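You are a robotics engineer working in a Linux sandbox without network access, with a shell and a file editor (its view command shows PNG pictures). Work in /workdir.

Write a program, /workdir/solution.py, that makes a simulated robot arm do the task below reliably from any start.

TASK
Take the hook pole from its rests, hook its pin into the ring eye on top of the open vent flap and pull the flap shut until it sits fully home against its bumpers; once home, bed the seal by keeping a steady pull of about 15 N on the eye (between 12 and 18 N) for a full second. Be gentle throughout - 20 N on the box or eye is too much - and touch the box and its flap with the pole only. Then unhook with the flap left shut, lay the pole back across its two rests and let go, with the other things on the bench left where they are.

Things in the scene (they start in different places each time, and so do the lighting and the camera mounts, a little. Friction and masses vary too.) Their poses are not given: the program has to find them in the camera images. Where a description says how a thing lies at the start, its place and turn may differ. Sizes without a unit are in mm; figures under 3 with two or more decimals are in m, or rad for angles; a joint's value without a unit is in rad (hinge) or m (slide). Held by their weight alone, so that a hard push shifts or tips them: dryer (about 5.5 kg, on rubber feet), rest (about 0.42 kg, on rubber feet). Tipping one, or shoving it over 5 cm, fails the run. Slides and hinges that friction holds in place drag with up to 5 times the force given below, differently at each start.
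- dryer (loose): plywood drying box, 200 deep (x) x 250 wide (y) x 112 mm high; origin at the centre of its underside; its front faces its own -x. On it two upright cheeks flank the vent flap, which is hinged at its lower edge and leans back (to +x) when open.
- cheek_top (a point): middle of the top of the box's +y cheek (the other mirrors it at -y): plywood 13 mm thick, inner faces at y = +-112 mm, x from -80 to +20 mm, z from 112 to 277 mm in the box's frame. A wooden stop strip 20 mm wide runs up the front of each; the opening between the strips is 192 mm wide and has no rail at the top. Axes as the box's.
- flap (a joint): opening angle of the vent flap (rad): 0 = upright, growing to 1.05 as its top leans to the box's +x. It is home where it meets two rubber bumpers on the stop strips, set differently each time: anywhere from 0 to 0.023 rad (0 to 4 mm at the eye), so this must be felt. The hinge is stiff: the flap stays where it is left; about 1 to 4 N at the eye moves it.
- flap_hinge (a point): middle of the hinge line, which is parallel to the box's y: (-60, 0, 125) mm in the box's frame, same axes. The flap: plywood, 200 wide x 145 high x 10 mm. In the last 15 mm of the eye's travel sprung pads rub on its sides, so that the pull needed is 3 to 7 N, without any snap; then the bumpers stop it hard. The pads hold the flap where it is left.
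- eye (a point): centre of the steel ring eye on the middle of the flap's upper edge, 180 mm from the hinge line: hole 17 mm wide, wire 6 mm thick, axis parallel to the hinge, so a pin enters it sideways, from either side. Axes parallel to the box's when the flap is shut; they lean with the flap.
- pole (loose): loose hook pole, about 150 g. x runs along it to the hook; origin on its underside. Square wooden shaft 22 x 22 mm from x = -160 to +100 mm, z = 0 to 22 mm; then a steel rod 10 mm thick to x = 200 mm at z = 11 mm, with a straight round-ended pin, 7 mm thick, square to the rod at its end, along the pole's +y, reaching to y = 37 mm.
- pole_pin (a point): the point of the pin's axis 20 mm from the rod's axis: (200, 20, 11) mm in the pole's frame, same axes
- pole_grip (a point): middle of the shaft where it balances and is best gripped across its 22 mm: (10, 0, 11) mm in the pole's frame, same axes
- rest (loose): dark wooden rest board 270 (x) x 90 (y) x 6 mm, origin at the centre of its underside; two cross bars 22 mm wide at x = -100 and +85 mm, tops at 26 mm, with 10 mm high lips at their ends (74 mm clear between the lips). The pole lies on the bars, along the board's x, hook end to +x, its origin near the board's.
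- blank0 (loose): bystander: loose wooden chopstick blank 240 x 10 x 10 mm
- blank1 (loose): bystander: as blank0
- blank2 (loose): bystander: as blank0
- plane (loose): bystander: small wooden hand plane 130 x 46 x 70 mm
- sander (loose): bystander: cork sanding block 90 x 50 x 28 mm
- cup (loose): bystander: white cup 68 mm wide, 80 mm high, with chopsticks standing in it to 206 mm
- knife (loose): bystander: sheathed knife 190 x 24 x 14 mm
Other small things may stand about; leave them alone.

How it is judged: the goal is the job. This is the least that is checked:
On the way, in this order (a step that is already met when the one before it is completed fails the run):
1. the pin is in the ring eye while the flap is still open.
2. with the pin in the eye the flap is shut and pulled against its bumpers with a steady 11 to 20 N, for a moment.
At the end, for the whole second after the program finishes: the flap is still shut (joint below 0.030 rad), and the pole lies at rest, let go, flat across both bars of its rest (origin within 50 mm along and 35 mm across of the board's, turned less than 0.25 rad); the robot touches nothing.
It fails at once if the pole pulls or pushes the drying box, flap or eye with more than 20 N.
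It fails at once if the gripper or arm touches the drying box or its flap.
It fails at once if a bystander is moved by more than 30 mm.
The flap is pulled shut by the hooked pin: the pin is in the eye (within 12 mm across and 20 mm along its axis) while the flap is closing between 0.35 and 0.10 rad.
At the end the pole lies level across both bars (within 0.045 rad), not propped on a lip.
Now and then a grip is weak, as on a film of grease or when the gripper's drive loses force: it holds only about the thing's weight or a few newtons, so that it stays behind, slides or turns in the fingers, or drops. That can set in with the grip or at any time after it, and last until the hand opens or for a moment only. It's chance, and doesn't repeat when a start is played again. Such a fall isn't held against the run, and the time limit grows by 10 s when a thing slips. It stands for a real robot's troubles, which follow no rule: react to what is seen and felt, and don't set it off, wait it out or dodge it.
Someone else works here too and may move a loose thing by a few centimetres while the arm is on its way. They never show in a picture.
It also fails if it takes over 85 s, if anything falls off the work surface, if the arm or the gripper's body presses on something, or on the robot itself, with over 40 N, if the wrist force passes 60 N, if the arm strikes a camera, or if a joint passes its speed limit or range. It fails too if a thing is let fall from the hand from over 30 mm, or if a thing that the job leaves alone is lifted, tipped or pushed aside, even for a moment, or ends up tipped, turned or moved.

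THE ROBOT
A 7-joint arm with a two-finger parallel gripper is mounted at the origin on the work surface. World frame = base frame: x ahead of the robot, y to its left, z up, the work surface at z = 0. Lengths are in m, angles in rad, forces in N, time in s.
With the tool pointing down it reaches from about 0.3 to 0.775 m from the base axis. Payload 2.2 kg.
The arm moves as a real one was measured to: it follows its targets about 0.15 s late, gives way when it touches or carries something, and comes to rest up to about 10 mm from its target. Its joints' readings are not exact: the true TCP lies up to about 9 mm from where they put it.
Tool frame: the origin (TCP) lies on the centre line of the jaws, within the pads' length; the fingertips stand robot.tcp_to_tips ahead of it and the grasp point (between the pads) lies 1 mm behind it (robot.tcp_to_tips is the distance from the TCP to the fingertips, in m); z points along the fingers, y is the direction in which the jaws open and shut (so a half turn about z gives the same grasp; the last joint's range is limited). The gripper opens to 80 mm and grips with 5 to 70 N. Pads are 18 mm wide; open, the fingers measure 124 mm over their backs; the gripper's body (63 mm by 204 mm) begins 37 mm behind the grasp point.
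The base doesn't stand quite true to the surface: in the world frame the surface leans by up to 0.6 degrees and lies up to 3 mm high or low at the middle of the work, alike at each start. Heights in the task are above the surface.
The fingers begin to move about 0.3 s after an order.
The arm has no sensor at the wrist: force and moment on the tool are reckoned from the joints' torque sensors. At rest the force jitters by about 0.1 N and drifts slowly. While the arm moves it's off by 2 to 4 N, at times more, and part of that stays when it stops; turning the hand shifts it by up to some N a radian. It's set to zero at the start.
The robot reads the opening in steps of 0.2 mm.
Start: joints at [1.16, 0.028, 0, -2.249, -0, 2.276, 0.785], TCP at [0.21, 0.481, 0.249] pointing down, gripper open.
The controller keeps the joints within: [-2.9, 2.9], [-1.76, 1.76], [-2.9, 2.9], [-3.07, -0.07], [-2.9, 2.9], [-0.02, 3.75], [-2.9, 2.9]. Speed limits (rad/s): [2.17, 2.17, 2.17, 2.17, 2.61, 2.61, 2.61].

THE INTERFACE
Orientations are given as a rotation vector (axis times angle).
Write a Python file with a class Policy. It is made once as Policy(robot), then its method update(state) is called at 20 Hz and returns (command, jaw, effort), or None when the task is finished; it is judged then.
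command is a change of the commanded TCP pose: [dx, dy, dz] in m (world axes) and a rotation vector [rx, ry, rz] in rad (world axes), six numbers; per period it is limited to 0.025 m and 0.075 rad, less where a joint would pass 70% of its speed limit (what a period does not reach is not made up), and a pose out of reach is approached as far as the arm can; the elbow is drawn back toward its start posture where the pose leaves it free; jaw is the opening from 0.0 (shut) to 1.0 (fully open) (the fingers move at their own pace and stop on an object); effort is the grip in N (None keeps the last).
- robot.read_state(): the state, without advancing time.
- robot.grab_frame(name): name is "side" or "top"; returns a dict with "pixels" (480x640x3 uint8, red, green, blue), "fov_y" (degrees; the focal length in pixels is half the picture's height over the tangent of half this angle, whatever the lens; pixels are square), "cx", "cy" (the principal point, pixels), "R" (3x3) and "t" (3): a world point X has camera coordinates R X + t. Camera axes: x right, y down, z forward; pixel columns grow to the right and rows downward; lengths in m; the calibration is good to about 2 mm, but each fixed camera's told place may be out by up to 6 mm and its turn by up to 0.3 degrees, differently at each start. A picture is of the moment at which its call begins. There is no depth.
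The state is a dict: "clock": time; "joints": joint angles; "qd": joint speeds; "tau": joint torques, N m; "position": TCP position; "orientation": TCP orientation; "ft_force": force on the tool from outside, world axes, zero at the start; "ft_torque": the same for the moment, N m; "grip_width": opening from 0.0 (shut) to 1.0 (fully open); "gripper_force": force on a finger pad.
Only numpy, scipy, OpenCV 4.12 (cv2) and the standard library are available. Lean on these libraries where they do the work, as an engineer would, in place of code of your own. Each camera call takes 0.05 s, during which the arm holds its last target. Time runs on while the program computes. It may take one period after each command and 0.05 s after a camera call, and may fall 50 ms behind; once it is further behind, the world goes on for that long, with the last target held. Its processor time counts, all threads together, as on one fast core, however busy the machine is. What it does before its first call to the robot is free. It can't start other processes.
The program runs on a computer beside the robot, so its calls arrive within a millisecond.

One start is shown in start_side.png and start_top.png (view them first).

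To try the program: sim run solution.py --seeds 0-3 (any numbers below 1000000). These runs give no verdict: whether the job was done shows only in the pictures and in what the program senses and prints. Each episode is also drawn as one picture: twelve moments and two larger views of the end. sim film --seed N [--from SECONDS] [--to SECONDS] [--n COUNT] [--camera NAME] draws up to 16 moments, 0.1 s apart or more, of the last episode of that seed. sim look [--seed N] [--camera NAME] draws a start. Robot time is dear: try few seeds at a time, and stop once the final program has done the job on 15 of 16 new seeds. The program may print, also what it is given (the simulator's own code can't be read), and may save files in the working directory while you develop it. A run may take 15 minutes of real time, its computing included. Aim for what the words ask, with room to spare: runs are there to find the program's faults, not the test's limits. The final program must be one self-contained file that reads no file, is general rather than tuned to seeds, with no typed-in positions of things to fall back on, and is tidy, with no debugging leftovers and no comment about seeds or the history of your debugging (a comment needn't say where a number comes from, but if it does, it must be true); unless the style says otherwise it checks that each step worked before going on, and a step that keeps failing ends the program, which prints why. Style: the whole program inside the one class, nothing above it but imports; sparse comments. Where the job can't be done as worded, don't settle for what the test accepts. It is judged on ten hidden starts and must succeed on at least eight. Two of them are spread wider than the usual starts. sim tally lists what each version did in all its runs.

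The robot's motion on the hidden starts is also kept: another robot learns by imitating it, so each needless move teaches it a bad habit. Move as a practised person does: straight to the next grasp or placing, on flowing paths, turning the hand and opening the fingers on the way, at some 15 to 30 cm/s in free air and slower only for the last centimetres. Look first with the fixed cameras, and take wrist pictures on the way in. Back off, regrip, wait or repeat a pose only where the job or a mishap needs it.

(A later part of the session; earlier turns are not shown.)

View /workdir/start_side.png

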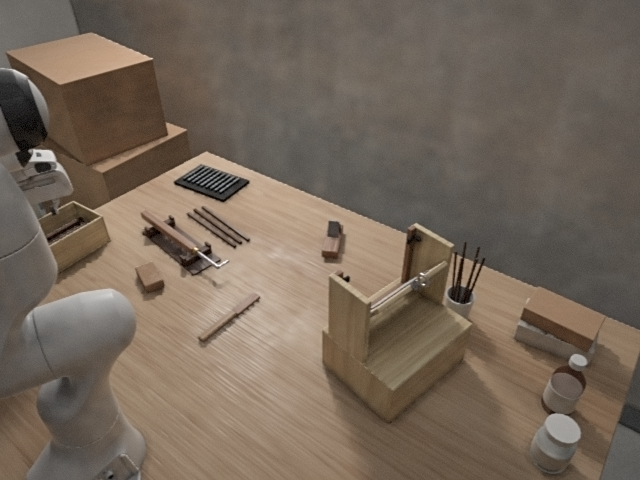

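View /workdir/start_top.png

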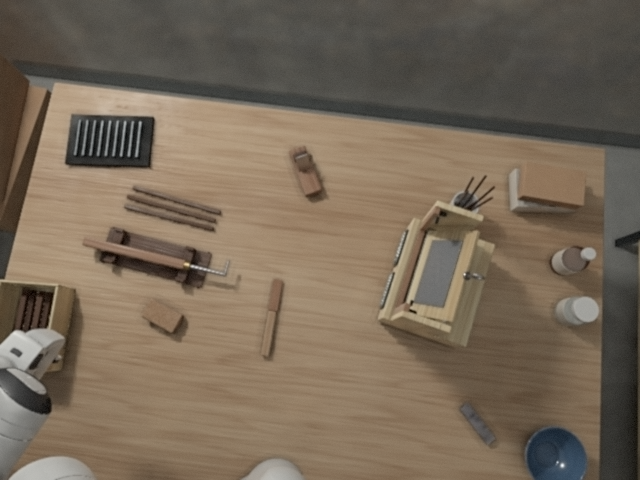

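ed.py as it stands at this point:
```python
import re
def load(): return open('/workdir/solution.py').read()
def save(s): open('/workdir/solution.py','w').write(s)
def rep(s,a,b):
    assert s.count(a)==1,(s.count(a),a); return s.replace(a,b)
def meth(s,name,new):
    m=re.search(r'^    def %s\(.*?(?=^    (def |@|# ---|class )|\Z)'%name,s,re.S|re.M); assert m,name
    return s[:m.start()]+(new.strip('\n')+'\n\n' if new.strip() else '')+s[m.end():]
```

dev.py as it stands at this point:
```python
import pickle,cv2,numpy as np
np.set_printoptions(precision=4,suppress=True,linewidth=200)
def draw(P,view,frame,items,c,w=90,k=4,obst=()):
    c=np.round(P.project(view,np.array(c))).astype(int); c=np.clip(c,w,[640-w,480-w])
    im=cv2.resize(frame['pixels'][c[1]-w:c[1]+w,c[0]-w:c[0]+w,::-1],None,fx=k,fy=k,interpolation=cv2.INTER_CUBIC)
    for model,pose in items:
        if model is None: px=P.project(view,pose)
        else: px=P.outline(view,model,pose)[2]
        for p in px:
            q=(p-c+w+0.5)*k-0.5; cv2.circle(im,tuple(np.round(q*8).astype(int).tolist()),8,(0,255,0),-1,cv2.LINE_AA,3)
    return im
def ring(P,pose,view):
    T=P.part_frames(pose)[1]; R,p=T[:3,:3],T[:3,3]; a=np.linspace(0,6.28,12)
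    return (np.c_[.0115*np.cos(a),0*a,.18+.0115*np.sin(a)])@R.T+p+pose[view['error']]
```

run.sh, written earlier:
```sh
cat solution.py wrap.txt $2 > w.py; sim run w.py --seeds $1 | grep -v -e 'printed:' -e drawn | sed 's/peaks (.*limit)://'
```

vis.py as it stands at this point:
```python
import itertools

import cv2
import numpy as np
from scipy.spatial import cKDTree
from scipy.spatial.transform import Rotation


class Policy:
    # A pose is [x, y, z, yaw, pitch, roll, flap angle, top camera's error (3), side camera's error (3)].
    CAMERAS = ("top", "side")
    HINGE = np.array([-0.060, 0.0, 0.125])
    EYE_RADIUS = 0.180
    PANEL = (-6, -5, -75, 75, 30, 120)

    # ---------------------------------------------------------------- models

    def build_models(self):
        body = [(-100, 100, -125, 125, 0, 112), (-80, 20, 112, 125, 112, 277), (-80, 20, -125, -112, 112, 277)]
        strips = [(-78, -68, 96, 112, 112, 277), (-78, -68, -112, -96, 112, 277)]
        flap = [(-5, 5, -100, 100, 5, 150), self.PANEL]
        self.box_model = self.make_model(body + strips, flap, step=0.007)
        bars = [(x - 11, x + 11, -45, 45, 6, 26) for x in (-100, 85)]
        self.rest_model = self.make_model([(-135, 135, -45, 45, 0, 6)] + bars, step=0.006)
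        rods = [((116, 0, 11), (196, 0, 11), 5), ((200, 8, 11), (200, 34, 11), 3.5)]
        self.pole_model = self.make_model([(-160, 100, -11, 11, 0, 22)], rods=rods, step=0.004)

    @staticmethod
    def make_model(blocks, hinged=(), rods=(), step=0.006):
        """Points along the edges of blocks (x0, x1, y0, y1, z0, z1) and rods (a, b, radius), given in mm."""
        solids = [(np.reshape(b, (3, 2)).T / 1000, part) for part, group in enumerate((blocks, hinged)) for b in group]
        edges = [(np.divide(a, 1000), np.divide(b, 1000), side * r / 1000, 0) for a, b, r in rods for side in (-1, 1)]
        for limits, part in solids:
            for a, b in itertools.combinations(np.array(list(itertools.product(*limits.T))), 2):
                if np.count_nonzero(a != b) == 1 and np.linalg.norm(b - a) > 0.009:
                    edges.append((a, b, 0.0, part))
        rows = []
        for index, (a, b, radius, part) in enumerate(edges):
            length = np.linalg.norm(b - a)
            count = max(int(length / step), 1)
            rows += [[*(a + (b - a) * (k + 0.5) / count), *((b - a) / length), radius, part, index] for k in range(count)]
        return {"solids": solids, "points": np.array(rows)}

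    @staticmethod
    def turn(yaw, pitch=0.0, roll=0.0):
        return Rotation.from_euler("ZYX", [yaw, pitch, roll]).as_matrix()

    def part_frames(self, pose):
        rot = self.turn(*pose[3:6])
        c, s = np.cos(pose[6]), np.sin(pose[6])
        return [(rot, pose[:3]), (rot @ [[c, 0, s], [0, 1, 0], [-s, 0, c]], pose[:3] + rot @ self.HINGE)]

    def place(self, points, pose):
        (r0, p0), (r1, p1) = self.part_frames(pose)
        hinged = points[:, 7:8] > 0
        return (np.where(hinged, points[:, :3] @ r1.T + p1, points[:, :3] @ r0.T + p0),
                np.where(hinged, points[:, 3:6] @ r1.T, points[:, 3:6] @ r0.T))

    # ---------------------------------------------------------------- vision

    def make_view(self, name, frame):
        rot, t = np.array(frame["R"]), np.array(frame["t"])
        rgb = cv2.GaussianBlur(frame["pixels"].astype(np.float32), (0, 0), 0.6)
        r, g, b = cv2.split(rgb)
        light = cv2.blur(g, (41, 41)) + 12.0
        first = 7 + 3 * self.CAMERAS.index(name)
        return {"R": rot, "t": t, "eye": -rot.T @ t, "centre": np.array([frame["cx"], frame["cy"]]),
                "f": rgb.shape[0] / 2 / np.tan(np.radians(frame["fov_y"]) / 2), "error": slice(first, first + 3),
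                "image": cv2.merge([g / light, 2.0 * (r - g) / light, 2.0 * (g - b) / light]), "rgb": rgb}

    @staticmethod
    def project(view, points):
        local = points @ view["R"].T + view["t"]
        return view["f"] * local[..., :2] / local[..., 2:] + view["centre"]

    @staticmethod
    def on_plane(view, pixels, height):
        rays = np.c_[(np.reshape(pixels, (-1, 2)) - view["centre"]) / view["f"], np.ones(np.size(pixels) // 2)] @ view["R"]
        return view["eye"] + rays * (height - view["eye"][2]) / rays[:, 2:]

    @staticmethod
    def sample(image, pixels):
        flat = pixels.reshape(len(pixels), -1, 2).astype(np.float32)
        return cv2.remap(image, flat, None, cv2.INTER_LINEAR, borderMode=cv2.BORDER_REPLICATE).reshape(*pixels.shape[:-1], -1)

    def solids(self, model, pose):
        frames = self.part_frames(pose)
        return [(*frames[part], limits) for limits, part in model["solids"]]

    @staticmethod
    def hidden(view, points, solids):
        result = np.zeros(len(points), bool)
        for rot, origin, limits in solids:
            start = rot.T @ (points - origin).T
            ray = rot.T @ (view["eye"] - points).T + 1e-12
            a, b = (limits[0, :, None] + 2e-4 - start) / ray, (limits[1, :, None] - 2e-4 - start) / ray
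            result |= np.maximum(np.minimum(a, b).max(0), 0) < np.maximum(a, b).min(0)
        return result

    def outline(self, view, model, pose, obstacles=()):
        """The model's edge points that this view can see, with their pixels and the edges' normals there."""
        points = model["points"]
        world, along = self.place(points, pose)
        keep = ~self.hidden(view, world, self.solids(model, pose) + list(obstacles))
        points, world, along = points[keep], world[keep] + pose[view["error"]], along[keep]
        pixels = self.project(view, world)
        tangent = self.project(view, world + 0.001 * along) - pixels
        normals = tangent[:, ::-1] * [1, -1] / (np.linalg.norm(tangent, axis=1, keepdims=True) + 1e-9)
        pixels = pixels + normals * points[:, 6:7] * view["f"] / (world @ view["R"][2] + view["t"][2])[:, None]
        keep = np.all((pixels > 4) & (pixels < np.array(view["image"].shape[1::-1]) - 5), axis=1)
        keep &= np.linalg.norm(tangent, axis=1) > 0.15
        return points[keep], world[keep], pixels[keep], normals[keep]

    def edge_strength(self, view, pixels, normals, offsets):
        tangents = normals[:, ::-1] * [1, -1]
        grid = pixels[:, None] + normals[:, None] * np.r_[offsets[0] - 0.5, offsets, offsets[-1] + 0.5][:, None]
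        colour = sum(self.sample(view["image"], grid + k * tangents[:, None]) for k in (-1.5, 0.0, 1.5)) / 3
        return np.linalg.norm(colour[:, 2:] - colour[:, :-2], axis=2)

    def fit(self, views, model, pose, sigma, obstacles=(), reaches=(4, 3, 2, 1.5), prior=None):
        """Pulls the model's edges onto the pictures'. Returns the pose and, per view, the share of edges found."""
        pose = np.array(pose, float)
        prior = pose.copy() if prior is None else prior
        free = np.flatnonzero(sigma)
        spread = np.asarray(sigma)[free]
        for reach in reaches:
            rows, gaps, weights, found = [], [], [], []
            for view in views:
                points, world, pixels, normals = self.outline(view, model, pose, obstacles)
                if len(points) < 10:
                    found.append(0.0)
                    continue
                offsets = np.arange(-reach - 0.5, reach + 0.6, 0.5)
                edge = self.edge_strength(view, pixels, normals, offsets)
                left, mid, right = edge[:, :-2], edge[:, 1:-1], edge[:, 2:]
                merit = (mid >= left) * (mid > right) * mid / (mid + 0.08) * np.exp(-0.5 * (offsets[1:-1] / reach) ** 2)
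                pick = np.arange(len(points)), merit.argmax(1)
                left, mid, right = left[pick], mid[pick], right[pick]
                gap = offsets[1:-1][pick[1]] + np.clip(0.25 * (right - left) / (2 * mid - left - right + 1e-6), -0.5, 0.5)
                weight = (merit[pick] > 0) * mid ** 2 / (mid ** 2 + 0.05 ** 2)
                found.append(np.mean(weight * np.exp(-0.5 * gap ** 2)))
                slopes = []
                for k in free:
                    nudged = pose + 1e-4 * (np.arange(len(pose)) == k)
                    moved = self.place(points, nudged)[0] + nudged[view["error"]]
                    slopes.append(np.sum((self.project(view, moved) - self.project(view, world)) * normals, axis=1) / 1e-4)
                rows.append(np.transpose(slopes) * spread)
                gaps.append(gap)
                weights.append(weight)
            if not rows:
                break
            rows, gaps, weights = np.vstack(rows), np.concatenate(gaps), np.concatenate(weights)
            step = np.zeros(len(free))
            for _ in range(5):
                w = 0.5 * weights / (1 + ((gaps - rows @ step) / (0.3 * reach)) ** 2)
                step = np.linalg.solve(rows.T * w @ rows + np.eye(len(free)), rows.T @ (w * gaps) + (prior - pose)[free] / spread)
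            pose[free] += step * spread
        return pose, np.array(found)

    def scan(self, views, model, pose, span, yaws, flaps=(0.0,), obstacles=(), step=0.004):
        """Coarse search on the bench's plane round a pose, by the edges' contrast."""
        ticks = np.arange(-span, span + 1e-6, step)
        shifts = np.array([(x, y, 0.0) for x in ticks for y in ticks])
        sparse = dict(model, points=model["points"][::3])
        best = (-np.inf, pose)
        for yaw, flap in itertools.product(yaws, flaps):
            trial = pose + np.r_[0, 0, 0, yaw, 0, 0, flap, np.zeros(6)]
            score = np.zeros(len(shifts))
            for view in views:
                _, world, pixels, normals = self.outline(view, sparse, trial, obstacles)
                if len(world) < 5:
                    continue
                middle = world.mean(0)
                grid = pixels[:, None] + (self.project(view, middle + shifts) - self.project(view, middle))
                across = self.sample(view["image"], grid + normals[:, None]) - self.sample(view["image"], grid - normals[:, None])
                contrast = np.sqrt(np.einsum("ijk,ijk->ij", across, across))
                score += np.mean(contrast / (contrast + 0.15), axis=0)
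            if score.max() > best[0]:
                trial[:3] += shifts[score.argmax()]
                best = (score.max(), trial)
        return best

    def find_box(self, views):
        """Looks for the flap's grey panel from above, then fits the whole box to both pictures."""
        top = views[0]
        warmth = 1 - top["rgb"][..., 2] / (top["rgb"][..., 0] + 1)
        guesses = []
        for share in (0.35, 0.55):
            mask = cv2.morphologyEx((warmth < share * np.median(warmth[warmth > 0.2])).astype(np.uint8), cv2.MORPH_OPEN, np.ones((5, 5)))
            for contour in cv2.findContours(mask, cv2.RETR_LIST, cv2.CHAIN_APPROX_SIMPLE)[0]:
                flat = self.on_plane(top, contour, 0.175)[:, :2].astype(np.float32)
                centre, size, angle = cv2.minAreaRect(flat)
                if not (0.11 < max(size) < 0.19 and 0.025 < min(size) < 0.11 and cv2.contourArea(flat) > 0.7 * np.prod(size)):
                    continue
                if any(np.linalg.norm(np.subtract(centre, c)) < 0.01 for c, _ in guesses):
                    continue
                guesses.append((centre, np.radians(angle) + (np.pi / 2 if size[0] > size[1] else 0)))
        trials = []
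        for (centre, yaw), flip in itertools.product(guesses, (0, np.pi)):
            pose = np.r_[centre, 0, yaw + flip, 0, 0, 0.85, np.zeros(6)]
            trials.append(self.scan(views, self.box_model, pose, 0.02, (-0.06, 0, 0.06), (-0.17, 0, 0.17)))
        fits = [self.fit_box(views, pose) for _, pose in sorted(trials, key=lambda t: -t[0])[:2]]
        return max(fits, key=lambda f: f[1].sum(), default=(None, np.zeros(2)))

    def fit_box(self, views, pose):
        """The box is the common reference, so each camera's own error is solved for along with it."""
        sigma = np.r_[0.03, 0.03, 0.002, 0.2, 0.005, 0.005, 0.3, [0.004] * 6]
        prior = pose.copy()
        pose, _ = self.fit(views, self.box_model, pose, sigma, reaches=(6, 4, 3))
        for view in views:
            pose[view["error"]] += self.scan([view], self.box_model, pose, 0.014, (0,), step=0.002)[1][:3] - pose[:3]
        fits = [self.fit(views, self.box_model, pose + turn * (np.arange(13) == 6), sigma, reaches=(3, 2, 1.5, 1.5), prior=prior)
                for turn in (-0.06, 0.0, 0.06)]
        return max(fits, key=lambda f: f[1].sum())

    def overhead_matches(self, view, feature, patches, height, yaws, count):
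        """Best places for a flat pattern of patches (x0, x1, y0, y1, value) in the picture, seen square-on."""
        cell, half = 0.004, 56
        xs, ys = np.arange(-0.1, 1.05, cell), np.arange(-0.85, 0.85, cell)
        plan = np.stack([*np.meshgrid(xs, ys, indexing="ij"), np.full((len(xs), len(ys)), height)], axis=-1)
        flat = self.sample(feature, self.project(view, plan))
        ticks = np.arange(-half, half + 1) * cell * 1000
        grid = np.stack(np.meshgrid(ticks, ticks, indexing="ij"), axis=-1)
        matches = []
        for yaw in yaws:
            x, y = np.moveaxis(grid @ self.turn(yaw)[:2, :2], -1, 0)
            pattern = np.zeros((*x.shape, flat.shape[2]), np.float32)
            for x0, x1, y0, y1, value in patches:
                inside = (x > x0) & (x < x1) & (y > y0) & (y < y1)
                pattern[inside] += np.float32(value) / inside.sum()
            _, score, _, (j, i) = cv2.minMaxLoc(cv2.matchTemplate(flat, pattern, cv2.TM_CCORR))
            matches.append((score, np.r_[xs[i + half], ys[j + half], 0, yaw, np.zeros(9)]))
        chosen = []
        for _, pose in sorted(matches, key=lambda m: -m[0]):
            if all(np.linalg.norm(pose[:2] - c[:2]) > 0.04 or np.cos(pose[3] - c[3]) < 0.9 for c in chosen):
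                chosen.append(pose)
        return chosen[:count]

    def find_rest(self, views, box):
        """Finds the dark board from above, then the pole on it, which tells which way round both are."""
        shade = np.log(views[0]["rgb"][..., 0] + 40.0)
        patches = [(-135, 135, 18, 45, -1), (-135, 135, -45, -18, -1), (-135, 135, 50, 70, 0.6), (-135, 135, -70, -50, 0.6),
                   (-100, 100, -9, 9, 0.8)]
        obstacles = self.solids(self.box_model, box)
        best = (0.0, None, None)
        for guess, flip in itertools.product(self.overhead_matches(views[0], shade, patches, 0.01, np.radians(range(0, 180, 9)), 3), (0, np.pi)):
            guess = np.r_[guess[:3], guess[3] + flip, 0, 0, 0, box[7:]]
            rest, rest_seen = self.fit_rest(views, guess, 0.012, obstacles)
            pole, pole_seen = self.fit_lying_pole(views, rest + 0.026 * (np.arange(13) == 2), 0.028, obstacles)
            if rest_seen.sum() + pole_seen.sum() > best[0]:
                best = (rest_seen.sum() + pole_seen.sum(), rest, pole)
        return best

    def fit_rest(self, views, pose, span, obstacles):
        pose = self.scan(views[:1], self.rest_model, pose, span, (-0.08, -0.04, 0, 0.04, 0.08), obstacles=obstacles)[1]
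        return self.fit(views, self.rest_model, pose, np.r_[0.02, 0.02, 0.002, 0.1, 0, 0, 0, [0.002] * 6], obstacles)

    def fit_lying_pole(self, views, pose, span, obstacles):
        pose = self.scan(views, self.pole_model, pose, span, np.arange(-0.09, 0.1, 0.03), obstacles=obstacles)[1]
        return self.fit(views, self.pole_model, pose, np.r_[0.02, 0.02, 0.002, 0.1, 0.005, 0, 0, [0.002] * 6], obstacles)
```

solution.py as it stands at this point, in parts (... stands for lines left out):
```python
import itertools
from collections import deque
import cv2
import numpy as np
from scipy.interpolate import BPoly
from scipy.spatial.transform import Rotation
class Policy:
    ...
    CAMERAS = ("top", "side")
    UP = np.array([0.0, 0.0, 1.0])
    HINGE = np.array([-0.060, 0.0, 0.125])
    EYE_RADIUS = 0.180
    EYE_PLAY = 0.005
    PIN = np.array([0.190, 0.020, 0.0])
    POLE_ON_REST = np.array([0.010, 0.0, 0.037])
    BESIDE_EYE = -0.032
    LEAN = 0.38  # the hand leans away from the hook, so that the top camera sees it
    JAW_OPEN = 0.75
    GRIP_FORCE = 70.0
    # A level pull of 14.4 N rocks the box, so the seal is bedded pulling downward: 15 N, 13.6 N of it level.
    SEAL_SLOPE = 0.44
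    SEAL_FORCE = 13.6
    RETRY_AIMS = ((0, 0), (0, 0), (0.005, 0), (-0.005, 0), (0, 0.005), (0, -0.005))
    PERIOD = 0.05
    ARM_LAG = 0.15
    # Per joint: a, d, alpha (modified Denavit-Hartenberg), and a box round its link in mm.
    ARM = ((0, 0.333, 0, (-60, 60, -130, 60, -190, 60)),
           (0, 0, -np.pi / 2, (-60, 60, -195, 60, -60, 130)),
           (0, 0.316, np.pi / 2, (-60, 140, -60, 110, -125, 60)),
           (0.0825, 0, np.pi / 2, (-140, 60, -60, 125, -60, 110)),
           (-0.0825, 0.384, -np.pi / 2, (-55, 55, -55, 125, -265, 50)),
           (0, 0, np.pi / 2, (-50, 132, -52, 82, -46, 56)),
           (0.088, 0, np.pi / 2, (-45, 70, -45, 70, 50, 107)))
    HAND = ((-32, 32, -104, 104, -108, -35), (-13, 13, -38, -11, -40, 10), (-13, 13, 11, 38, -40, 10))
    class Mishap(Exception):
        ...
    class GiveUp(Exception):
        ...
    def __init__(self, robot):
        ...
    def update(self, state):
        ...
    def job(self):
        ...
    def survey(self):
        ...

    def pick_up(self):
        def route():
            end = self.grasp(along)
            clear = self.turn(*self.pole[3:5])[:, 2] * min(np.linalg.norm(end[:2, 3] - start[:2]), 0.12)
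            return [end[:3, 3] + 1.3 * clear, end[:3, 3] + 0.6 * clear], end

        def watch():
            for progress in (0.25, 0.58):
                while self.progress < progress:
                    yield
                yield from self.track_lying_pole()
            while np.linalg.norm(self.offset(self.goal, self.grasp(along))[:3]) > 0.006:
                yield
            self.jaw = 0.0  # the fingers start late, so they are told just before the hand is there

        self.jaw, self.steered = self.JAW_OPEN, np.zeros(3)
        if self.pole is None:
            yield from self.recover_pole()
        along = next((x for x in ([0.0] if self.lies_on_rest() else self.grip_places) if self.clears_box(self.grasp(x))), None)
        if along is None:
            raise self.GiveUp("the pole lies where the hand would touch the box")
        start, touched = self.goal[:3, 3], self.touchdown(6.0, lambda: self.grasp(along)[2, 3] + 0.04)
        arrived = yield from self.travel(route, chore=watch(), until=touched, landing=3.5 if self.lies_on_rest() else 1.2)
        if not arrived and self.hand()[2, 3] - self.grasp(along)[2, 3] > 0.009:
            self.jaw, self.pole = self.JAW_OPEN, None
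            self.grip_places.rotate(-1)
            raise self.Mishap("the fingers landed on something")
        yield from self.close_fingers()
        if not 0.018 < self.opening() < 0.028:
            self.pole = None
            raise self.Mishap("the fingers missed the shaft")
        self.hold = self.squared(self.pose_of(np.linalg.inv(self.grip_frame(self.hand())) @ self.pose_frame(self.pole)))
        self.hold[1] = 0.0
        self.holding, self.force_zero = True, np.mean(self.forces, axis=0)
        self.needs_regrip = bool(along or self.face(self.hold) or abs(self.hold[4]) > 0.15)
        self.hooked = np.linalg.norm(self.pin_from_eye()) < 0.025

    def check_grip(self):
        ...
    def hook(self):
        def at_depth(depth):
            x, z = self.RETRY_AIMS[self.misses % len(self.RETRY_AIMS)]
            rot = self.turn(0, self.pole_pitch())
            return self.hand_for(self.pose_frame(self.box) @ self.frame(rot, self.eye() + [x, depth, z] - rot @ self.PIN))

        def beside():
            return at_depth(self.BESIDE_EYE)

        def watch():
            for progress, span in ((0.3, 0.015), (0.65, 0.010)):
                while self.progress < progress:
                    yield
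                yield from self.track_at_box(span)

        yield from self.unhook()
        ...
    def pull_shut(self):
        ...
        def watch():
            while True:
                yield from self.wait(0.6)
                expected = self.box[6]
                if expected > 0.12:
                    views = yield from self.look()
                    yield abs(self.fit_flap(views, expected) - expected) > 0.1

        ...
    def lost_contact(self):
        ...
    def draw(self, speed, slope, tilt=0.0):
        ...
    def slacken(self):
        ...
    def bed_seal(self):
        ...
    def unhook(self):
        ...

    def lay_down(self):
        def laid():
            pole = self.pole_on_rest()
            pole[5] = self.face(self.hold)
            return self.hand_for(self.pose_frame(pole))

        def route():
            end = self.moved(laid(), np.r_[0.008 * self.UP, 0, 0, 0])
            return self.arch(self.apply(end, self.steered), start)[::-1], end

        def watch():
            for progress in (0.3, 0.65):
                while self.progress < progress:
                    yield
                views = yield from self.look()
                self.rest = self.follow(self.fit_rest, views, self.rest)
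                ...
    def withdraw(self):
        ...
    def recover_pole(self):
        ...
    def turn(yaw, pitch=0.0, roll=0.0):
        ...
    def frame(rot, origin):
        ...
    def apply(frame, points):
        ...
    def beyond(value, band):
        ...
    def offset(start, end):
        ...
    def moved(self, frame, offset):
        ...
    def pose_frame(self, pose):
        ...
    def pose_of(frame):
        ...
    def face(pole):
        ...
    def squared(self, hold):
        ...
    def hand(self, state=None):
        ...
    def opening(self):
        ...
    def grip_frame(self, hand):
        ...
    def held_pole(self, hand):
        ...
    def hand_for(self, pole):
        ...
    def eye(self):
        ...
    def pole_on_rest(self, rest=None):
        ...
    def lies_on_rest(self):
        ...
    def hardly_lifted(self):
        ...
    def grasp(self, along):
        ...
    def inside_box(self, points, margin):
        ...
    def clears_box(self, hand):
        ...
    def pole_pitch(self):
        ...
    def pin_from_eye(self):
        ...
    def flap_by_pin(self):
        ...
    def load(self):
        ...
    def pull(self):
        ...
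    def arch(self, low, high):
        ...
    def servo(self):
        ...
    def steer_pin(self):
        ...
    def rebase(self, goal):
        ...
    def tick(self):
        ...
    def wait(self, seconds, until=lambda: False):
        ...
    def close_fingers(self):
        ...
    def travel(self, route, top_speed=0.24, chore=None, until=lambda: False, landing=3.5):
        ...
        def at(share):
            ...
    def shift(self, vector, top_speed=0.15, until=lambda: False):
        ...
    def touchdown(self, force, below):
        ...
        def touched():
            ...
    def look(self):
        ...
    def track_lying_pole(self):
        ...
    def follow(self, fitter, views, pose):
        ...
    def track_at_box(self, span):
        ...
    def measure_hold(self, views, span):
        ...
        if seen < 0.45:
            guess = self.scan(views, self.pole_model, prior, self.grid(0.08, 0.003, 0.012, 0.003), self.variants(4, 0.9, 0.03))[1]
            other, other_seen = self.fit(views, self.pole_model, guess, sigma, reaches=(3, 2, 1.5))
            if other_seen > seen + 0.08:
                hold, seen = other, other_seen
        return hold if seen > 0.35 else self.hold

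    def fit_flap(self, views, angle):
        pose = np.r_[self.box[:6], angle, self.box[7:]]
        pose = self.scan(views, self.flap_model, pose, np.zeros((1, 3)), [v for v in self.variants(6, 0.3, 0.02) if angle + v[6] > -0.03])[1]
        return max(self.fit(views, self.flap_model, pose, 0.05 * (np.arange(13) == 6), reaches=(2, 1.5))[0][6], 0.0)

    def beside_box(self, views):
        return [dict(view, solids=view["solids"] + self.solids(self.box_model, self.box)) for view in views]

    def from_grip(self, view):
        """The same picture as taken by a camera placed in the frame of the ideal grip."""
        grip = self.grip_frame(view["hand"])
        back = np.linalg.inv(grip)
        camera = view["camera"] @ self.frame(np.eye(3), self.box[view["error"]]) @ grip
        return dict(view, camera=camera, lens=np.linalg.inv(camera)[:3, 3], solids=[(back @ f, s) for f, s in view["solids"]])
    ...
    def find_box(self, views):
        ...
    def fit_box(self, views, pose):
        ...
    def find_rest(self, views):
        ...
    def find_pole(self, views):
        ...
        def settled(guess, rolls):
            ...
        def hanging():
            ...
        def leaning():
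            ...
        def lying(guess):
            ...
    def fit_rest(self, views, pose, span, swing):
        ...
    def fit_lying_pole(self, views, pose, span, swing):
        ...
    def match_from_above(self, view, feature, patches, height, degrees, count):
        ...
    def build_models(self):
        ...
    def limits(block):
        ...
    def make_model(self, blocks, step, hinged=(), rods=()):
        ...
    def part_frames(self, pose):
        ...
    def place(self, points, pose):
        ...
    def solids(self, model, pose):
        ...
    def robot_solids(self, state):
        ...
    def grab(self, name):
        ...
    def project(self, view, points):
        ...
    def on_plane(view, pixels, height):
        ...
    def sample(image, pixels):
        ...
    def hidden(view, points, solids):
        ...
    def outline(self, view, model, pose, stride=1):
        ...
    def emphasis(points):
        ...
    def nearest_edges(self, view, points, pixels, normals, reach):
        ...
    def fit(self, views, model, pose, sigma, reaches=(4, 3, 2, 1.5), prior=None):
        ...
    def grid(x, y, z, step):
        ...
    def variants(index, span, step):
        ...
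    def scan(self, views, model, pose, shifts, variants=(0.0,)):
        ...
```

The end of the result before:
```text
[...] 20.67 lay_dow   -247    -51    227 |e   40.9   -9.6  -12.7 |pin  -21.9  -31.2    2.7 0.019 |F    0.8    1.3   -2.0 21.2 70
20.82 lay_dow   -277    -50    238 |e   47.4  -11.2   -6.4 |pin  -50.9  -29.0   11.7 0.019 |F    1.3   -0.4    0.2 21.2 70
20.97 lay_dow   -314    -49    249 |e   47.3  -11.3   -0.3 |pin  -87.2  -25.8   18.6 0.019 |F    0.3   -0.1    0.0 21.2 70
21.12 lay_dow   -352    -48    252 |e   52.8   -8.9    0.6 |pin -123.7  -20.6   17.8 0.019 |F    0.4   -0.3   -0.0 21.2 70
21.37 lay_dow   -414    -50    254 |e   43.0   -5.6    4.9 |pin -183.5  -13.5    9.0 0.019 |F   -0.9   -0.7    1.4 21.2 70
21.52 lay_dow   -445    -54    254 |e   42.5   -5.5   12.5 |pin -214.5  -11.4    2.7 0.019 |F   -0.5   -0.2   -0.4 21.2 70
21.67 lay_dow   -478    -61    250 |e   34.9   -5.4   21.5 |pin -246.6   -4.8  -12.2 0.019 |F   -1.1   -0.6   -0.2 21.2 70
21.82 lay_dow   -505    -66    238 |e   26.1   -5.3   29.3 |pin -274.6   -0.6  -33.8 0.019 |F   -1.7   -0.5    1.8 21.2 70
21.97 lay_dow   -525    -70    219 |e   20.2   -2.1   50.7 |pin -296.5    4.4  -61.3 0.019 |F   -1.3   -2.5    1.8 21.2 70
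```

```bash
cd /workdir && export OMP_NUM_THREADS=1 OPENBLAS_NUM_THREADS=1; python3 - <<'E'
from ed import *
s=load()
s=meth(s,'fit_flap','''
    def fit_flap(self, views, angle):
        """The coarse search can take the cheeks' edges for the flap's, so it has to beat the expected angle."""
        pose = np.r_[self.box[:6], angle, self.box[7:]]
        angles = [v for v in self.variants(6, 0.3, 0.02) if angle + v[6] > -0.03]
        starts = pose, self.scan(views, self.flap_model, pose, np.zeros((1, 3)), angles)[1]
        fits = [self.fit(views, self.flap_model, start, 0.05 * (np.arange(13) == 6), reaches=(3, 2, 1.5)) for start in starts]
        return max(max(fits, key=lambda f: f[1])[0][6], 0.0)
''')
s=rep(s,"yield abs(self.fit_flap(views, expected) - expected) > 0.1","yield self.fit_flap(views, expected) > expected + 0.1")
save(s)
E
cat fr.py | head -30
cat > ff.py <<'E'
from dev import *; import glob,time
from solution import Policy as P
for fn in sorted(glob.glob('data/r*.pkl')):
    d=pickle.load(open(fn,'rb')); F=d['F']
    class R:
        def read_state(s): return s.f['state']
        def grab_frame(s,n): return s.f['shot']
    r=R(); r.f=F[0]; p=P(r); out=[]
    for k in range(0,len(F)-1,2):
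        if F[k]['tag'] not in('pull_shut','bed_seal','withdraw'): continue
        vs=[]
        for f in F[k:k+2]: r.f=f; vs.append(p.grab(f['name']))
        p.box=F[k]['box'].copy(); e=p.box[6]
        t=time.process_time(); a=p.fit_flap(vs,e); t=time.process_time()-t
        out.append('%s %.3f>%.3f'%(F[k]['tag'][0],e,a))
    print(fn[6:-4],' | '.join(out),'%.0fms'%(t*1e3) if out else '')
E
python3 ff.py
```

```text
from dev import *; import sys
from solution import Policy
d=pickle.load(open('data/r%s.pkl'%sys.argv[1],'rb')); F=d['F']
def mk(f):
    P=Policy.__new__(Policy); P.build_models()
    class R:
        read_state=lambda s:f['state']; grab_frame=lambda s,n:f['shot']
    P.robot=R(); P.ideal_grip=P.frame(P.turn(0,-P.LEAN)@np.diag([-1,1,-1]),-.001*P.UP); return P,P.grab(f['name'])
if __name__=='__main__':
  cols=[]; mode=sys.argv[2]; ks=list(map(int,sys.argv[3:]))
  for k in ks:
    col=[]
    nx=F[min(k,len(F)-1)]
    for f in F[k-2:k]:
        P,v=mk(f); P.box=nx['box']; P.hold=nx['hold']; it=[]
        if mode=='b':
            it=[(P.box_model,f['box']),(P.pole_model,P.pose_of(P.held_pole(v['hand']),P.box))]; c=P.box[:3]+P.turn(P.box[3])@[-.05,0,.22]
        elif mode=='n': c=P.box[:3]+P.turn(P.box[3])@[-.15,0,.1]
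        else: it=[(P.rest_model,nx['rest'])]+([(P.pole_model,nx['pole'])] if nx['pole'] is not None else []); c=nx['rest'][:3]
        col.append(draw(P,v,f['shot'],it,c,w=200 if mode=='n' else 100,k=(1 if len(ks)>2 else 2) if mode=='n' else 3 if len(ks)>2 else 4))
    cols.append(np.vstack(col))
  cv2.imwrite('pics/z.png',np.hstack(cols))
105740 p 0.666>0.661 | p 0.474>0.438 | p 0.224>0.186 | p 0.031>0.017 | w 0.019>0.019 19ms
18822 p 0.877>0.863 | p 0.673>0.636 | p 0.403>0.380 | p 0.176>0.161 | p 0.000>0.007 | w 0.007>0.008 18ms
19332 p 0.682>0.678 | p 0.451>0.442 | p 0.199>0.153 | p 0.014>0.008 | w 0.009>0.009 18ms
28913 p 0.652>0.652 | p 0.338>0.327 | b 0.013>0.015 | b 0.013>0.014 | w 0.014>0.016 19ms
33315 p 0.818>0.810 | p 0.606>0.564 | p 0.359>0.329 | p 0.035>0.019 | w 0.021>0.021 17ms
48345 p 0.585>0.576 | p 0.378>0.344 | p 0.027>0.019 | w 0.021>0.021 19ms
4910 p 0.605>0.573 | p 0.428>0.383 | p 0.196>0.159 | b 0.013>0.010 | w 0.009>0.009 18ms
53733 p 0.831>0.820 | p 0.501>0.438 | p 0.199>0.131 | b 0.087>0.040 | b 0.087>0.019 | w 0.019>0.022 19ms
54464 p 0.564>0.530 | p 0.255>0.000 | p 0.204>0.116 | b 0.016>0.009 | b 0.010>0.009 | b 0.010>0.007 | w 0.007>0.011 18ms
79297 p 0.606>0.609 | p 0.394>0.359 | p 0.023>0.020 | w 0.020>0.020 18ms
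85412 p 0.914>0.900 | p 0.778>0.752 | p 0.498>0.455 | p 0.257>0.215 | p 0.031>0.011 | p 0.023>0.014 | w 0.015>0.016 18ms
8602 p 0.752>0.748 | p 0.451>0.406 | p 0.232>0.194 | b 0.020>0.017 | b 0.020>0.016 | w 0.016>0.018 18ms
87517 p 0.752>0.740 | p 0.637>0.613 | p 0.436>0.422 | p 0.166>0.127 | p 0.023>0.005 | w 0.006>0.005 17ms
98988 p 0.782>0.770 | p 0.591>0.571 | p 0.352>0.305 | b 0.005>0.006 | w 0.006>0.006 16ms
```

```bash
cd /workdir && export OMP_NUM_THREADS=1 OPENBLAS_NUM_THREADS=1; python3 - <<'E'
from ed import *
s=load()
s=meth(s,'fit_flap','''
    def fit_flap(self, views, angle):
        """The wide search can take the cheeks' edges for the flap's, so it has to beat a narrow one."""
        pose, fits = np.r_[self.box[:6], angle, self.box[7:]], []
        for span in (0.08, 0.3):
            angles = [v for v in self.variants(6, span, 0.02) if angle + v[6] > -0.03]
            start = self.scan(views, self.flap_model, pose, np.zeros((1, 3)), angles)[1]
            fits.append(self.fit(views, self.flap_model, start, 0.05 * (np.arange(13) == 6), reaches=(2, 1.5)))
        return max(max(fits, key=lambda f: f[1])[0][6], 0.0)
''')
save(s)
E
python3 ff.py; awk 'length>125' solution.py | wc -l; awk 'length>135' solution.py; python3 -m pyflakes solution.py 2>&1 | head; for m in $(grep -oP '^    def \K\w+' solution.py); do c=$(grep -c "\.$m\b" solution.py); [ $c -eq 0 ] && echo unused $m; done;  for m in $(grep -oP '^    \K[A-Z_]+(?= =)' solution.py); do c=$(grep -c "\.$m\b" solution.py); [ $c -eq 0 ] && echo unused $m; done; grep -n -A1 staticmethod solution.py | grep 'def .*self'
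```

```text
105740 p 0.666>0.659 | p 0.474>0.437 | p 0.224>0.186 | p 0.031>0.016 | w 0.019>0.019 18ms
18822 p 0.877>0.862 | p 0.673>0.635 | p 0.403>0.377 | p 0.176>0.160 | p 0.000>0.007 | w 0.007>0.008 17ms
19332 p 0.682>0.678 | p 0.451>0.404 | p 0.199>0.153 | p 0.014>0.008 | w 0.009>0.009 17ms
28913 p 0.652>0.652 | p 0.338>0.319 | b 0.013>0.015 | b 0.013>0.014 | w 0.014>0.016 18ms
33315 p 0.818>0.811 | p 0.606>0.563 | p 0.359>0.321 | p 0.035>0.020 | w 0.021>0.021 18ms
48345 p 0.585>0.576 | p 0.378>0.344 | p 0.027>0.019 | w 0.021>0.021 18ms
4910 p 0.605>0.573 | p 0.428>0.383 | p 0.196>0.158 | b 0.013>0.010 | w 0.009>0.009 17ms
53733 p 0.831>0.820 | p 0.501>0.439 | p 0.199>0.131 | b 0.087>0.040 | b 0.087>0.019 | w 0.019>0.022 18ms
54464 p 0.564>0.529 | p 0.255>0.202 | p 0.204>0.116 | b 0.016>0.009 | b 0.010>0.009 | b 0.010>0.007 | w 0.007>0.011 17ms
79297 p 0.606>0.609 | p 0.394>0.358 | p 0.023>0.020 | w 0.020>0.020 18ms
85412 p 0.914>0.900 | p 0.778>0.752 | p 0.498>0.455 | p 0.257>0.215 | p 0.031>0.011 | p 0.023>0.015 | w 0.015>0.016 18ms
8602 p 0.752>0.748 | p 0.451>0.406 | p 0.232>0.194 | b 0.020>0.017 | b 0.020>0.016 | w 0.016>0.018 18ms
87517 p 0.752>0.740 | p 0.637>0.614 | p 0.436>0.420 | p 0.166>0.127 | p 0.023>0.005 | w 0.006>0.005 17ms
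98988 p 0.782>0.770 | p 0.591>0.550 | p 0.352>0.306 | b 0.005>0.005 | w 0.006>0.006 17ms
27
            limit, gain, top_speed = (np.interp(self.box[6], (0.05, 0.25), ends) for ends in ((14.0, 16.0), (0.004, 0.008), (0.02, 0.065)))
            for contour in cv2.findContours(cv2.morphologyEx(grey, cv2.MORPH_OPEN, np.ones((5, 5))), cv2.RETR_LIST, cv2.CHAIN_APPROX_SIMPLE)[0]:
        trials = [self.scan(views, self.box_model, np.r_[centre, 0, yaw + flip, 0, 0, 0.76, np.zeros(6)], self.grid(0.024, 0.02, 0, 0.004), variants)
        fits = [self.fit(views, self.box_model, pose + v, sigma, reaches=(3, 2, 1.5, 1.5), prior=prior) for v in self.variants(6, 0.06, 0.06)]
        keep &= np.all((pixels > 4) & (pixels < np.array(view["rgb"].shape[1::-1]) - 5), axis=1) & (lengths[:, 0] > np.where(points[:, 6], 0.05, 0.12))
                slopes = [np.sum((self.project(view, self.place(points, n)[0] + n[view["error"]]) - before) * normals, axis=1) for n in nudged]
unused __init__
unused update
```

```bash
cd /workdir && awk 'length>122 {print NR": "$0}' solution.py
```

```text
99:                         raise self.GiveUp("the pole rolled over when it fell; it is back on its rest, but the flap is not sealed")
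143:         along = next((x for x in ([0.0] if self.lies_on_rest() else self.grip_places) if self.clears_box(self.grasp(x))), None)
188:             yield from self.travel(lambda: (self.arch(start, self.apply(beside(), self.steered)), beside()), chore=watch())
220:             limit, gain, top_speed = (np.interp(self.box[6], (0.05, 0.25), ends) for ends in ((14.0, 16.0), (0.004, 0.008), (0.02, 0.065)))
254:         way = self.turn(0, np.clip(np.arctan2(-self.load()[2], self.load()[0]), -0.4, 0.4) / 2 + np.clip(taut[2] / 0.010, -0.3, 0.3))
440:         return np.all(np.abs(shift) < (0.035, 0.022, 0.006)) and np.cos(self.pole[3] - place[3]) > 0.985 and abs(self.pole[4]) < 0.03
461:         body, fingers = self.grid(0.032, 0.104, 0.06, 0.008) - 0.096 * self.UP, self.grid(0.008, 0.056, 0.024, 0.008) - 0.016 * self.UP
483:         """Control points for the pin's way from the bench to the eye: up, clear of the box's front, then in above the cheeks."""
499:             due, earlier = np.transpose([np.interp([now - self.ARM_LAG, now - self.ARM_LAG - 0.1], times, p) for p in points])
563:             speed = min(speed + 0.5 * self.dt, top_speed / (1 + (astray / 0.02) ** 2), np.sqrt(0.6 * left), landing * left + 0.012)
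621:             guess = self.scan(views, self.box_model, self.box, self.grid(0.06, 0.06, 0, 0.005), self.variants(3, 0.24, 0.04))[1]
639:             fits.append(self.fit(views, self.pole_model, guess, sigma, reaches=(2, 1.5, 1.5), prior=np.r_[guess[:3], prior[3:]]))
643:             guess = self.scan(views, self.pole_model, prior, self.grid(0.08, 0.003, 0.012, 0.003), self.variants(4, 0.9, 0.03))[1]
666:         return dict(view, camera=camera, lens=np.linalg.inv(camera)[:3, 3], solids=[(back @ f, s) for f, s in view["solids"]])
677:             for contour in cv2.findContours(cv2.morphologyEx(grey, cv2.MORPH_OPEN, np.ones((5, 5))), cv2.RETR_LIST, cv2.CHAIN_APPROX_SIMPLE)[0]:
684:         trials = [self.scan(views, self.box_model, np.r_[centre, 0, yaw + flip, 0, 0, 0.76, np.zeros(6)], self.grid(0.024, 0.02, 0, 0.004), variants)
695:             pose[view["error"]] += self.scan([view], self.box_model, pose, self.grid(0.014, 0.014, 0, 0.002))[1][:3] - pose[:3]
696:         fits = [self.fit(views, self.box_model, pose + v, sigma, reaches=(3, 2, 1.5, 1.5), prior=prior) for v in self.variants(6, 0.06, 0.06)]
706:         for guess, flip in itertools.product(self.match_from_above(views[0], shade, patches, 0.01, range(0, 180, 9), 3), (0, np.pi)):
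716:         """Looks on the rest, then hanging from the eye or leaning on the box, then anywhere for a reddish shaft with a grey rod."""
719:             starts = [self.scan(views, self.pole_model, guess + roll * (np.arange(13) == 5), self.grid(0.02, 0.004, 0.004, 0.002),
800:         rods = [((93, 0, 0), (102, 0, 0), 9, 0.003), ((108, 0, 0), (186, 0, 0), 5, 0.003), ((190, 8, 0), (190, 34, 0), 3.5, 0.0015)]
810:         edges = [(np.divide(a, 1000), np.divide(b, 1000), side * r / 1000, 0, fine) for a, b, r, fine in rods for side in (-1, 1)]
889:         keep &= np.all((pixels > 4) & (pixels < np.array(view["rgb"].shape[1::-1]) - 5), axis=1) & (lengths[:, 0] > np.where(points[:, 6], 0.05, 0.12))
901:         colour = sum(self.sample(view["image"], grid + k * tangents) for k in (-1.5, 0.0, 1.5)) * self.emphasis(points) / 3
924:                 slopes = [np.sum((self.project(view, self.place(points, n)[0] + n[view["error"]]) - before) * normals, axis=1) for n in nudged]
931:             rows, gaps, weights, step = np.vstack(rows), np.concatenate(gaps), np.concatenate(weights), np.zeros(len(free))
934:                 step = np.linalg.solve(rows.T * w @ rows + np.eye(len(free)), rows.T @ (w * gaps) + (prior - pose)[free] / sigma[free])
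940:         return np.array(list(itertools.product(*(step * np.arange(-round(s / step), round(s / step) + 1) for s in (x, y, z)))))
957:                 grid = (pixels[:, None] + (self.project(view, middle + moves) - self.project(view, middle))).astype(np.float32)
```

```bash
cd /workdir && python3 - <<'E'
from ed import *
s=load()
def R(a,b):
    global s; s=rep(s,a,b)
R('"the pole rolled over when it fell; it is back on its rest, but the flap is not sealed"','"the pole is back on its rest but rolled over, and the flap is not sealed"')
R('''        along = next((x for x in ([0.0] if self.lies_on_rest() else self.grip_places) if self.clears_box(self.grasp(x))), None)
''','''        places = [0.0] if self.lies_on_rest() else self.grip_places
        along = next((x for x in places if self.clears_box(self.grasp(x))), None)
''')
R('''        def watch():
            for progress, span in''','''        def route():
            return self.arch(start, self.apply(beside(), self.steered)), beside()

        def watch():
            for progress, span in''')
R('self.travel(lambda: (self.arch(start, self.apply(beside(), self.steered)), beside()), chore=watch())','self.travel(route, chore=watch())')
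R('''            limit, gain, top_speed = (np.interp(self.box[6], (0.05, 0.25), ends) for ends in ((14.0, 16.0), (0.004, 0.008), (0.02, 0.065)))
''','''            limit, gain, top_speed = (np.interp(self.box[6], (0.05, 0.25), ends)
                                      for ends in ((14.0, 16.0), (0.004, 0.008), (0.02, 0.065)))
''')
R('''        way = self.turn(0, np.clip(np.arctan2(-self.load()[2], self.load()[0]), -0.4, 0.4) / 2 + np.clip(taut[2] / 0.010, -0.3, 0.3))
''','''        slope = np.clip(np.arctan2(-self.load()[2], self.load()[0]), -0.4, 0.4)
        way = self.turn(0, slope / 2 + np.clip(taut[2] / 0.010, -0.3, 0.3))
''')
R('''        return np.all(np.abs(shift) < (0.035, 0.022, 0.006)) and np.cos(self.pole[3] - place[3]) > 0.985 and abs(self.pole[4]) < 0.03
''','''        aligned = np.cos(self.pole[3] - place[3]) > 0.985 and abs(self.pole[4]) < 0.03
        return aligned and np.all(np.abs(shift) < (0.035, 0.022, 0.006))
''')
R('''        body, fingers = self.grid(0.032, 0.104, 0.06, 0.008) - 0.096 * self.UP, self.grid(0.008, 0.056, 0.024, 0.008) - 0.016 * self.UP
''','''        body = self.grid(0.032, 0.104, 0.06, 0.008) - 0.096 * self.UP
        fingers = self.grid(0.008, 0.056, 0.024, 0.008) - 0.016 * self.UP
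''')
R("Control points for the pin's way from the bench to the eye: up, clear of the box's front, then in above the cheeks.","Control points for the pin's way to the eye: up, clear of the box's front, then in above the cheeks.")
R('''            due, earlier = np.transpose([np.interp([now - self.ARM_LAG, now - self.ARM_LAG - 0.1], times, p) for p in points])
''','''            then = now - self.ARM_LAG
            due, earlier = np.transpose([np.interp([then, then - 0.1], times, p) for p in points])
''')
R('''            speed = min(speed + 0.5 * self.dt, top_speed / (1 + (astray / 0.02) ** 2), np.sqrt(0.6 * left), landing * left + 0.012)
''','''            braking = min(np.sqrt(0.6 * left), landing * left + 0.012)
            speed = min(speed + 0.5 * self.dt, top_speed / (1 + (astray / 0.02) ** 2), braking)
''')
R('''            guess = self.scan(views, self.box_model, self.box, self.grid(0.06, 0.06, 0, 0.005), self.variants(3, 0.24, 0.04))[1]
''','''            shifts = self.grid(0.06, 0.06, 0, 0.005)
            guess = self.scan(views, self.box_model, self.box, shifts, self.variants(3, 0.24, 0.04))[1]
''')
R('''            fits.append(self.fit(views, self.pole_model, guess, sigma, reaches=(2, 1.5, 1.5), prior=np.r_[guess[:3], prior[3:]]))
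''','''            fits.append(self.fit(views, self.pole_model, guess, sigma, (2, 1.5, 1.5), np.r_[guess[:3], prior[3:]]))
''')
R('''            guess = self.scan(views, self.pole_model, prior, self.grid(0.08, 0.003, 0.012, 0.003), self.variants(4, 0.9, 0.03))[1]
''','''            shifts = self.grid(0.08, 0.003, 0.012, 0.003)
            guess = self.scan(views, self.pole_model, prior, shifts, self.variants(4, 0.9, 0.03))[1]
''')
R('''        return dict(view, camera=camera, lens=np.linalg.inv(camera)[:3, 3], solids=[(back @ f, s) for f, s in view["solids"]])
''','''        solids = [(back @ frame, limits) for frame, limits in view["solids"]]
        return dict(view, camera=camera, lens=np.linalg.inv(camera)[:3, 3], solids=solids)
''')
R('''            for contour in cv2.findContours(cv2.morphologyEx(grey, cv2.MORPH_OPEN, np.ones((5, 5))), cv2.RETR_LIST, cv2.CHAIN_APPROX_SIMPLE)[0]:
''','''            grey = cv2.morphologyEx(grey, cv2.MORPH_OPEN, np.ones((5, 5)))
            for contour in cv2.findContours(grey, cv2.RETR_LIST, cv2.CHAIN_APPROX_SIMPLE)[0]:
''')
R('''        trials = [self.scan(views, self.box_model, np.r_[centre, 0, yaw + flip, 0, 0, 0.76, np.zeros(6)], self.grid(0.024, 0.02, 0, 0.004), variants)
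                  for (centre, yaw), flip in itertools.product(guesses, (0, np.pi))]
''','''        poses = [np.r_[centre, 0, yaw + flip, 0, 0, 0.76, np.zeros(6)] for centre, yaw in guesses for flip in (0, np.pi)]
        trials = [self.scan(views, self.box_model, pose, self.grid(0.024, 0.02, 0, 0.004), variants) for pose in poses]
''')
R('''            pose[view["error"]] += self.scan([view], self.box_model, pose, self.grid(0.014, 0.014, 0, 0.002))[1][:3] - pose[:3]
''','''            alone = self.scan([view], self.box_model, pose, self.grid(0.014, 0.014, 0, 0.002))[1]
            pose[view["error"]] += alone[:3] - pose[:3]
''')
R('''        fits = [self.fit(views, self.box_model, pose + v, sigma, reaches=(3, 2, 1.5, 1.5), prior=prior) for v in self.variants(6, 0.06, 0.06)]
''','''        starts = pose + self.variants(6, 0.06, 0.06)
        fits = [self.fit(views, self.box_model, start, sigma, (3, 2, 1.5, 1.5), prior) for start in starts]
''')
R('''        for guess, flip in itertools.product(self.match_from_above(views[0], shade, patches, 0.01, range(0, 180, 9), 3), (0, np.pi)):
''','''        guesses = self.match_from_above(views[0], shade, patches, 0.01, range(0, 180, 9), 3)
        for guess, flip in itertools.product(guesses, (0, np.pi)):
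''')
R("Looks on the rest, then hanging from the eye or leaning on the box, then anywhere for a reddish shaft with a grey rod.","Looks on the rest, then hanging from the eye or leaning on the box, then anywhere on the bench.")
R('''            starts = [self.scan(views, self.pole_model, guess + roll * (np.arange(13) == 5), self.grid(0.02, 0.004, 0.004, 0.002),
                                self.variants(3, 0.03, 0.03))[1] for roll in rolls]
''','''            shifts, yaws = self.grid(0.02, 0.004, 0.004, 0.002), self.variants(3, 0.03, 0.03)
            starts = [self.scan(views, self.pole_model, guess + roll * np.eye(13)[5], shifts, yaws)[1] for roll in rolls]
''')
R('''(186, 0, 0), 5, 0.003), ((190''','''(186, 0, 0), 5, 0.003),
                ((190''')
R('''0, fine) for a, b, r, fine in rods''','''0, fine)
                 for a, b, r, fine in rods''')
R('''        keep &= np.all((pixels > 4) & (pixels < np.array(view["rgb"].shape[1::-1]) - 5), axis=1) & (lengths[:, 0] > np.where(points[:, 6], 0.05, 0.12))
''','''        keep &= np.all((pixels > 4) & (pixels < np.array(view["rgb"].shape[1::-1]) - 5), axis=1)
        keep &= lengths[:, 0] > np.where(points[:, 6], 0.05, 0.12)
''')
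R('''        colour = sum(self.sample(view["image"], grid + k * tangents) for k in (-1.5, 0.0, 1.5)) * self.emphasis(points) / 3
''','''        colour = sum(self.sample(view["image"], grid + k * tangents) for k in (-1.5, 0, 1.5)) * self.emphasis(points) / 3
''')
R('''                slopes = [np.sum((self.project(view, self.place(points, n)[0] + n[view["error"]]) - before) * normals, axis=1) for n in nudged]
                rows.append(np.transpose(slopes) * sigma[free] / 1e-4)
''','''                after = np.array([self.project(view, self.place(points, n)[0] + n[view["error"]]) for n in nudged])
                rows.append(np.sum((after - before) * normals, axis=2).T * sigma[free] / 1e-4)
''')
R('''            rows, gaps, weights, step = np.vstack(rows), np.concatenate(gaps), np.concatenate(weights), np.zeros(len(free))
''','''            rows, gaps, weights = np.vstack(rows), np.concatenate(gaps), np.concatenate(weights)
            step, to_prior = np.zeros(len(free)), (prior - pose)[free] / sigma[free]
''')
R("rows.T @ (w * gaps) + (prior - pose)[free] / sigma[free])","rows.T @ (w * gaps) + to_prior)")
R('''        return np.array(list(itertools.product(*(step * np.arange(-round(s / step), round(s / step) + 1) for s in (x, y, z)))))
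''','''        ticks = [step * np.arange(-round(span / step), round(span / step) + 1) for span in (x, y, z)]
        return np.array(list(itertools.product(*ticks)))
''')
R('''                grid = (pixels[:, None] + (self.project(view, middle + moves) - self.project(view, middle))).astype(np.float32)
                normals = normals[:, None].astype(np.float32)
''','''                slides = self.project(view, middle + moves) - self.project(view, middle)
                grid, normals = (pixels[:, None] + slides).astype(np.float32), normals[:, None].astype(np.float32)
''')
R("# A level pull of 14.4 N rocks the box, so the seal is bedded pulling downward: 15 N, 13.6 N of it level.","# A level pull of 14.4 N rocks the box, so the seal is bedded pulling downward: 15 N, 13.6 N of it level.")
save(s)
E
awk 'length>122' solution.py; export OMP_NUM_THREADS=1; python3 ff.py | head -3; bash run.sh 20-23
```

```text
105740 p 0.666>0.659 | p 0.474>0.437 | p 0.224>0.186 | p 0.031>0.016 | w 0.019>0.019 20ms
18822 p 0.877>0.862 | p 0.673>0.635 | p 0.403>0.377 | p 0.176>0.160 | p 0.000>0.007 | w 0.007>0.008 18ms
19332 p 0.682>0.678 | p 0.451>0.404 | p 0.199>0.153 | p 0.014>0.008 | w 0.009>0.009 18ms
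seed 20: ran (25.52 s, 0.72 s of it while the program computed)
   {'wrist_N': 14.37, 'joint_speed': 0.32}
    insert F 1.1; pull peak 9.6; th 0.70 yaw -0.20
    taut [-9.6 -5.3  0.9] -> [-5.2 -5.5  0.4]
    seal [13.5 -0.2  6. ] |14.8| wrist 14.3 pin [-5.9 -2.  -0.2] flap -0.005
    after [-0.7  2.8  0.1]
    Done: flap shut, seal bedded, pole back on its rest.
    log 10659
seed 21: ran (25.23 s, 0.58 s of it while the program computed)
   {'wrist_N': 13.48, 'joint_speed': 0.4}
    insert F 1.7; pull peak 11.7; th 0.78 yaw 0.14
    taut [-14.   -5.   -0.3] -> [-9.9 -2.4  1. ]
    seal [13.6  2.   5.6] |14.8| wrist 14.4 pin [-5.4 -0.5 -4. ] flap 0.022
    after [0.1 1.4 0.9]
    Done: flap shut, seal bedded, pole back on its rest.
    log 32468
seed 22: ran (24.15 s, 0.8 s of it while the program computed)
   {'wrist_N': 13.93, 'joint_speed': 0.38}
    insert F 1.2; pull peak 10.8; th 0.72 yaw 0.41
    taut [-5.9 -7.7 -0.4] -> [-1.7 -4.2  1. ]
    seal [13.6  0.3  5.3] |14.6| wrist 14.1 pin [-4.2 -1.  -1.6] flap 0.025
    after [-0.6  0.8  1.7]
    Done: flap shut, seal bedded, pole back on its rest.
    log 80025
seed 23: ran (25.35 s, 0.65 s of it while the program computed)
   {'wrist_N': 14.34, 'joint_speed': 0.37}
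    insert F 2.1; pull peak 10.6; th 0.78 yaw -0.37
    taut [-9.7 -4.8  2.5] -> [-5.5 -4.7  1.1]
    seal [13.6 -1.6  6. ] |15.0| wrist 14.4 pin [-4.4 -2.5 -1.7] flap 0.019
    after [ 0.2  0.3 -0.1]
    Done: flap shut, seal bedded, pole back on its rest.
    log 74796
4 run
```

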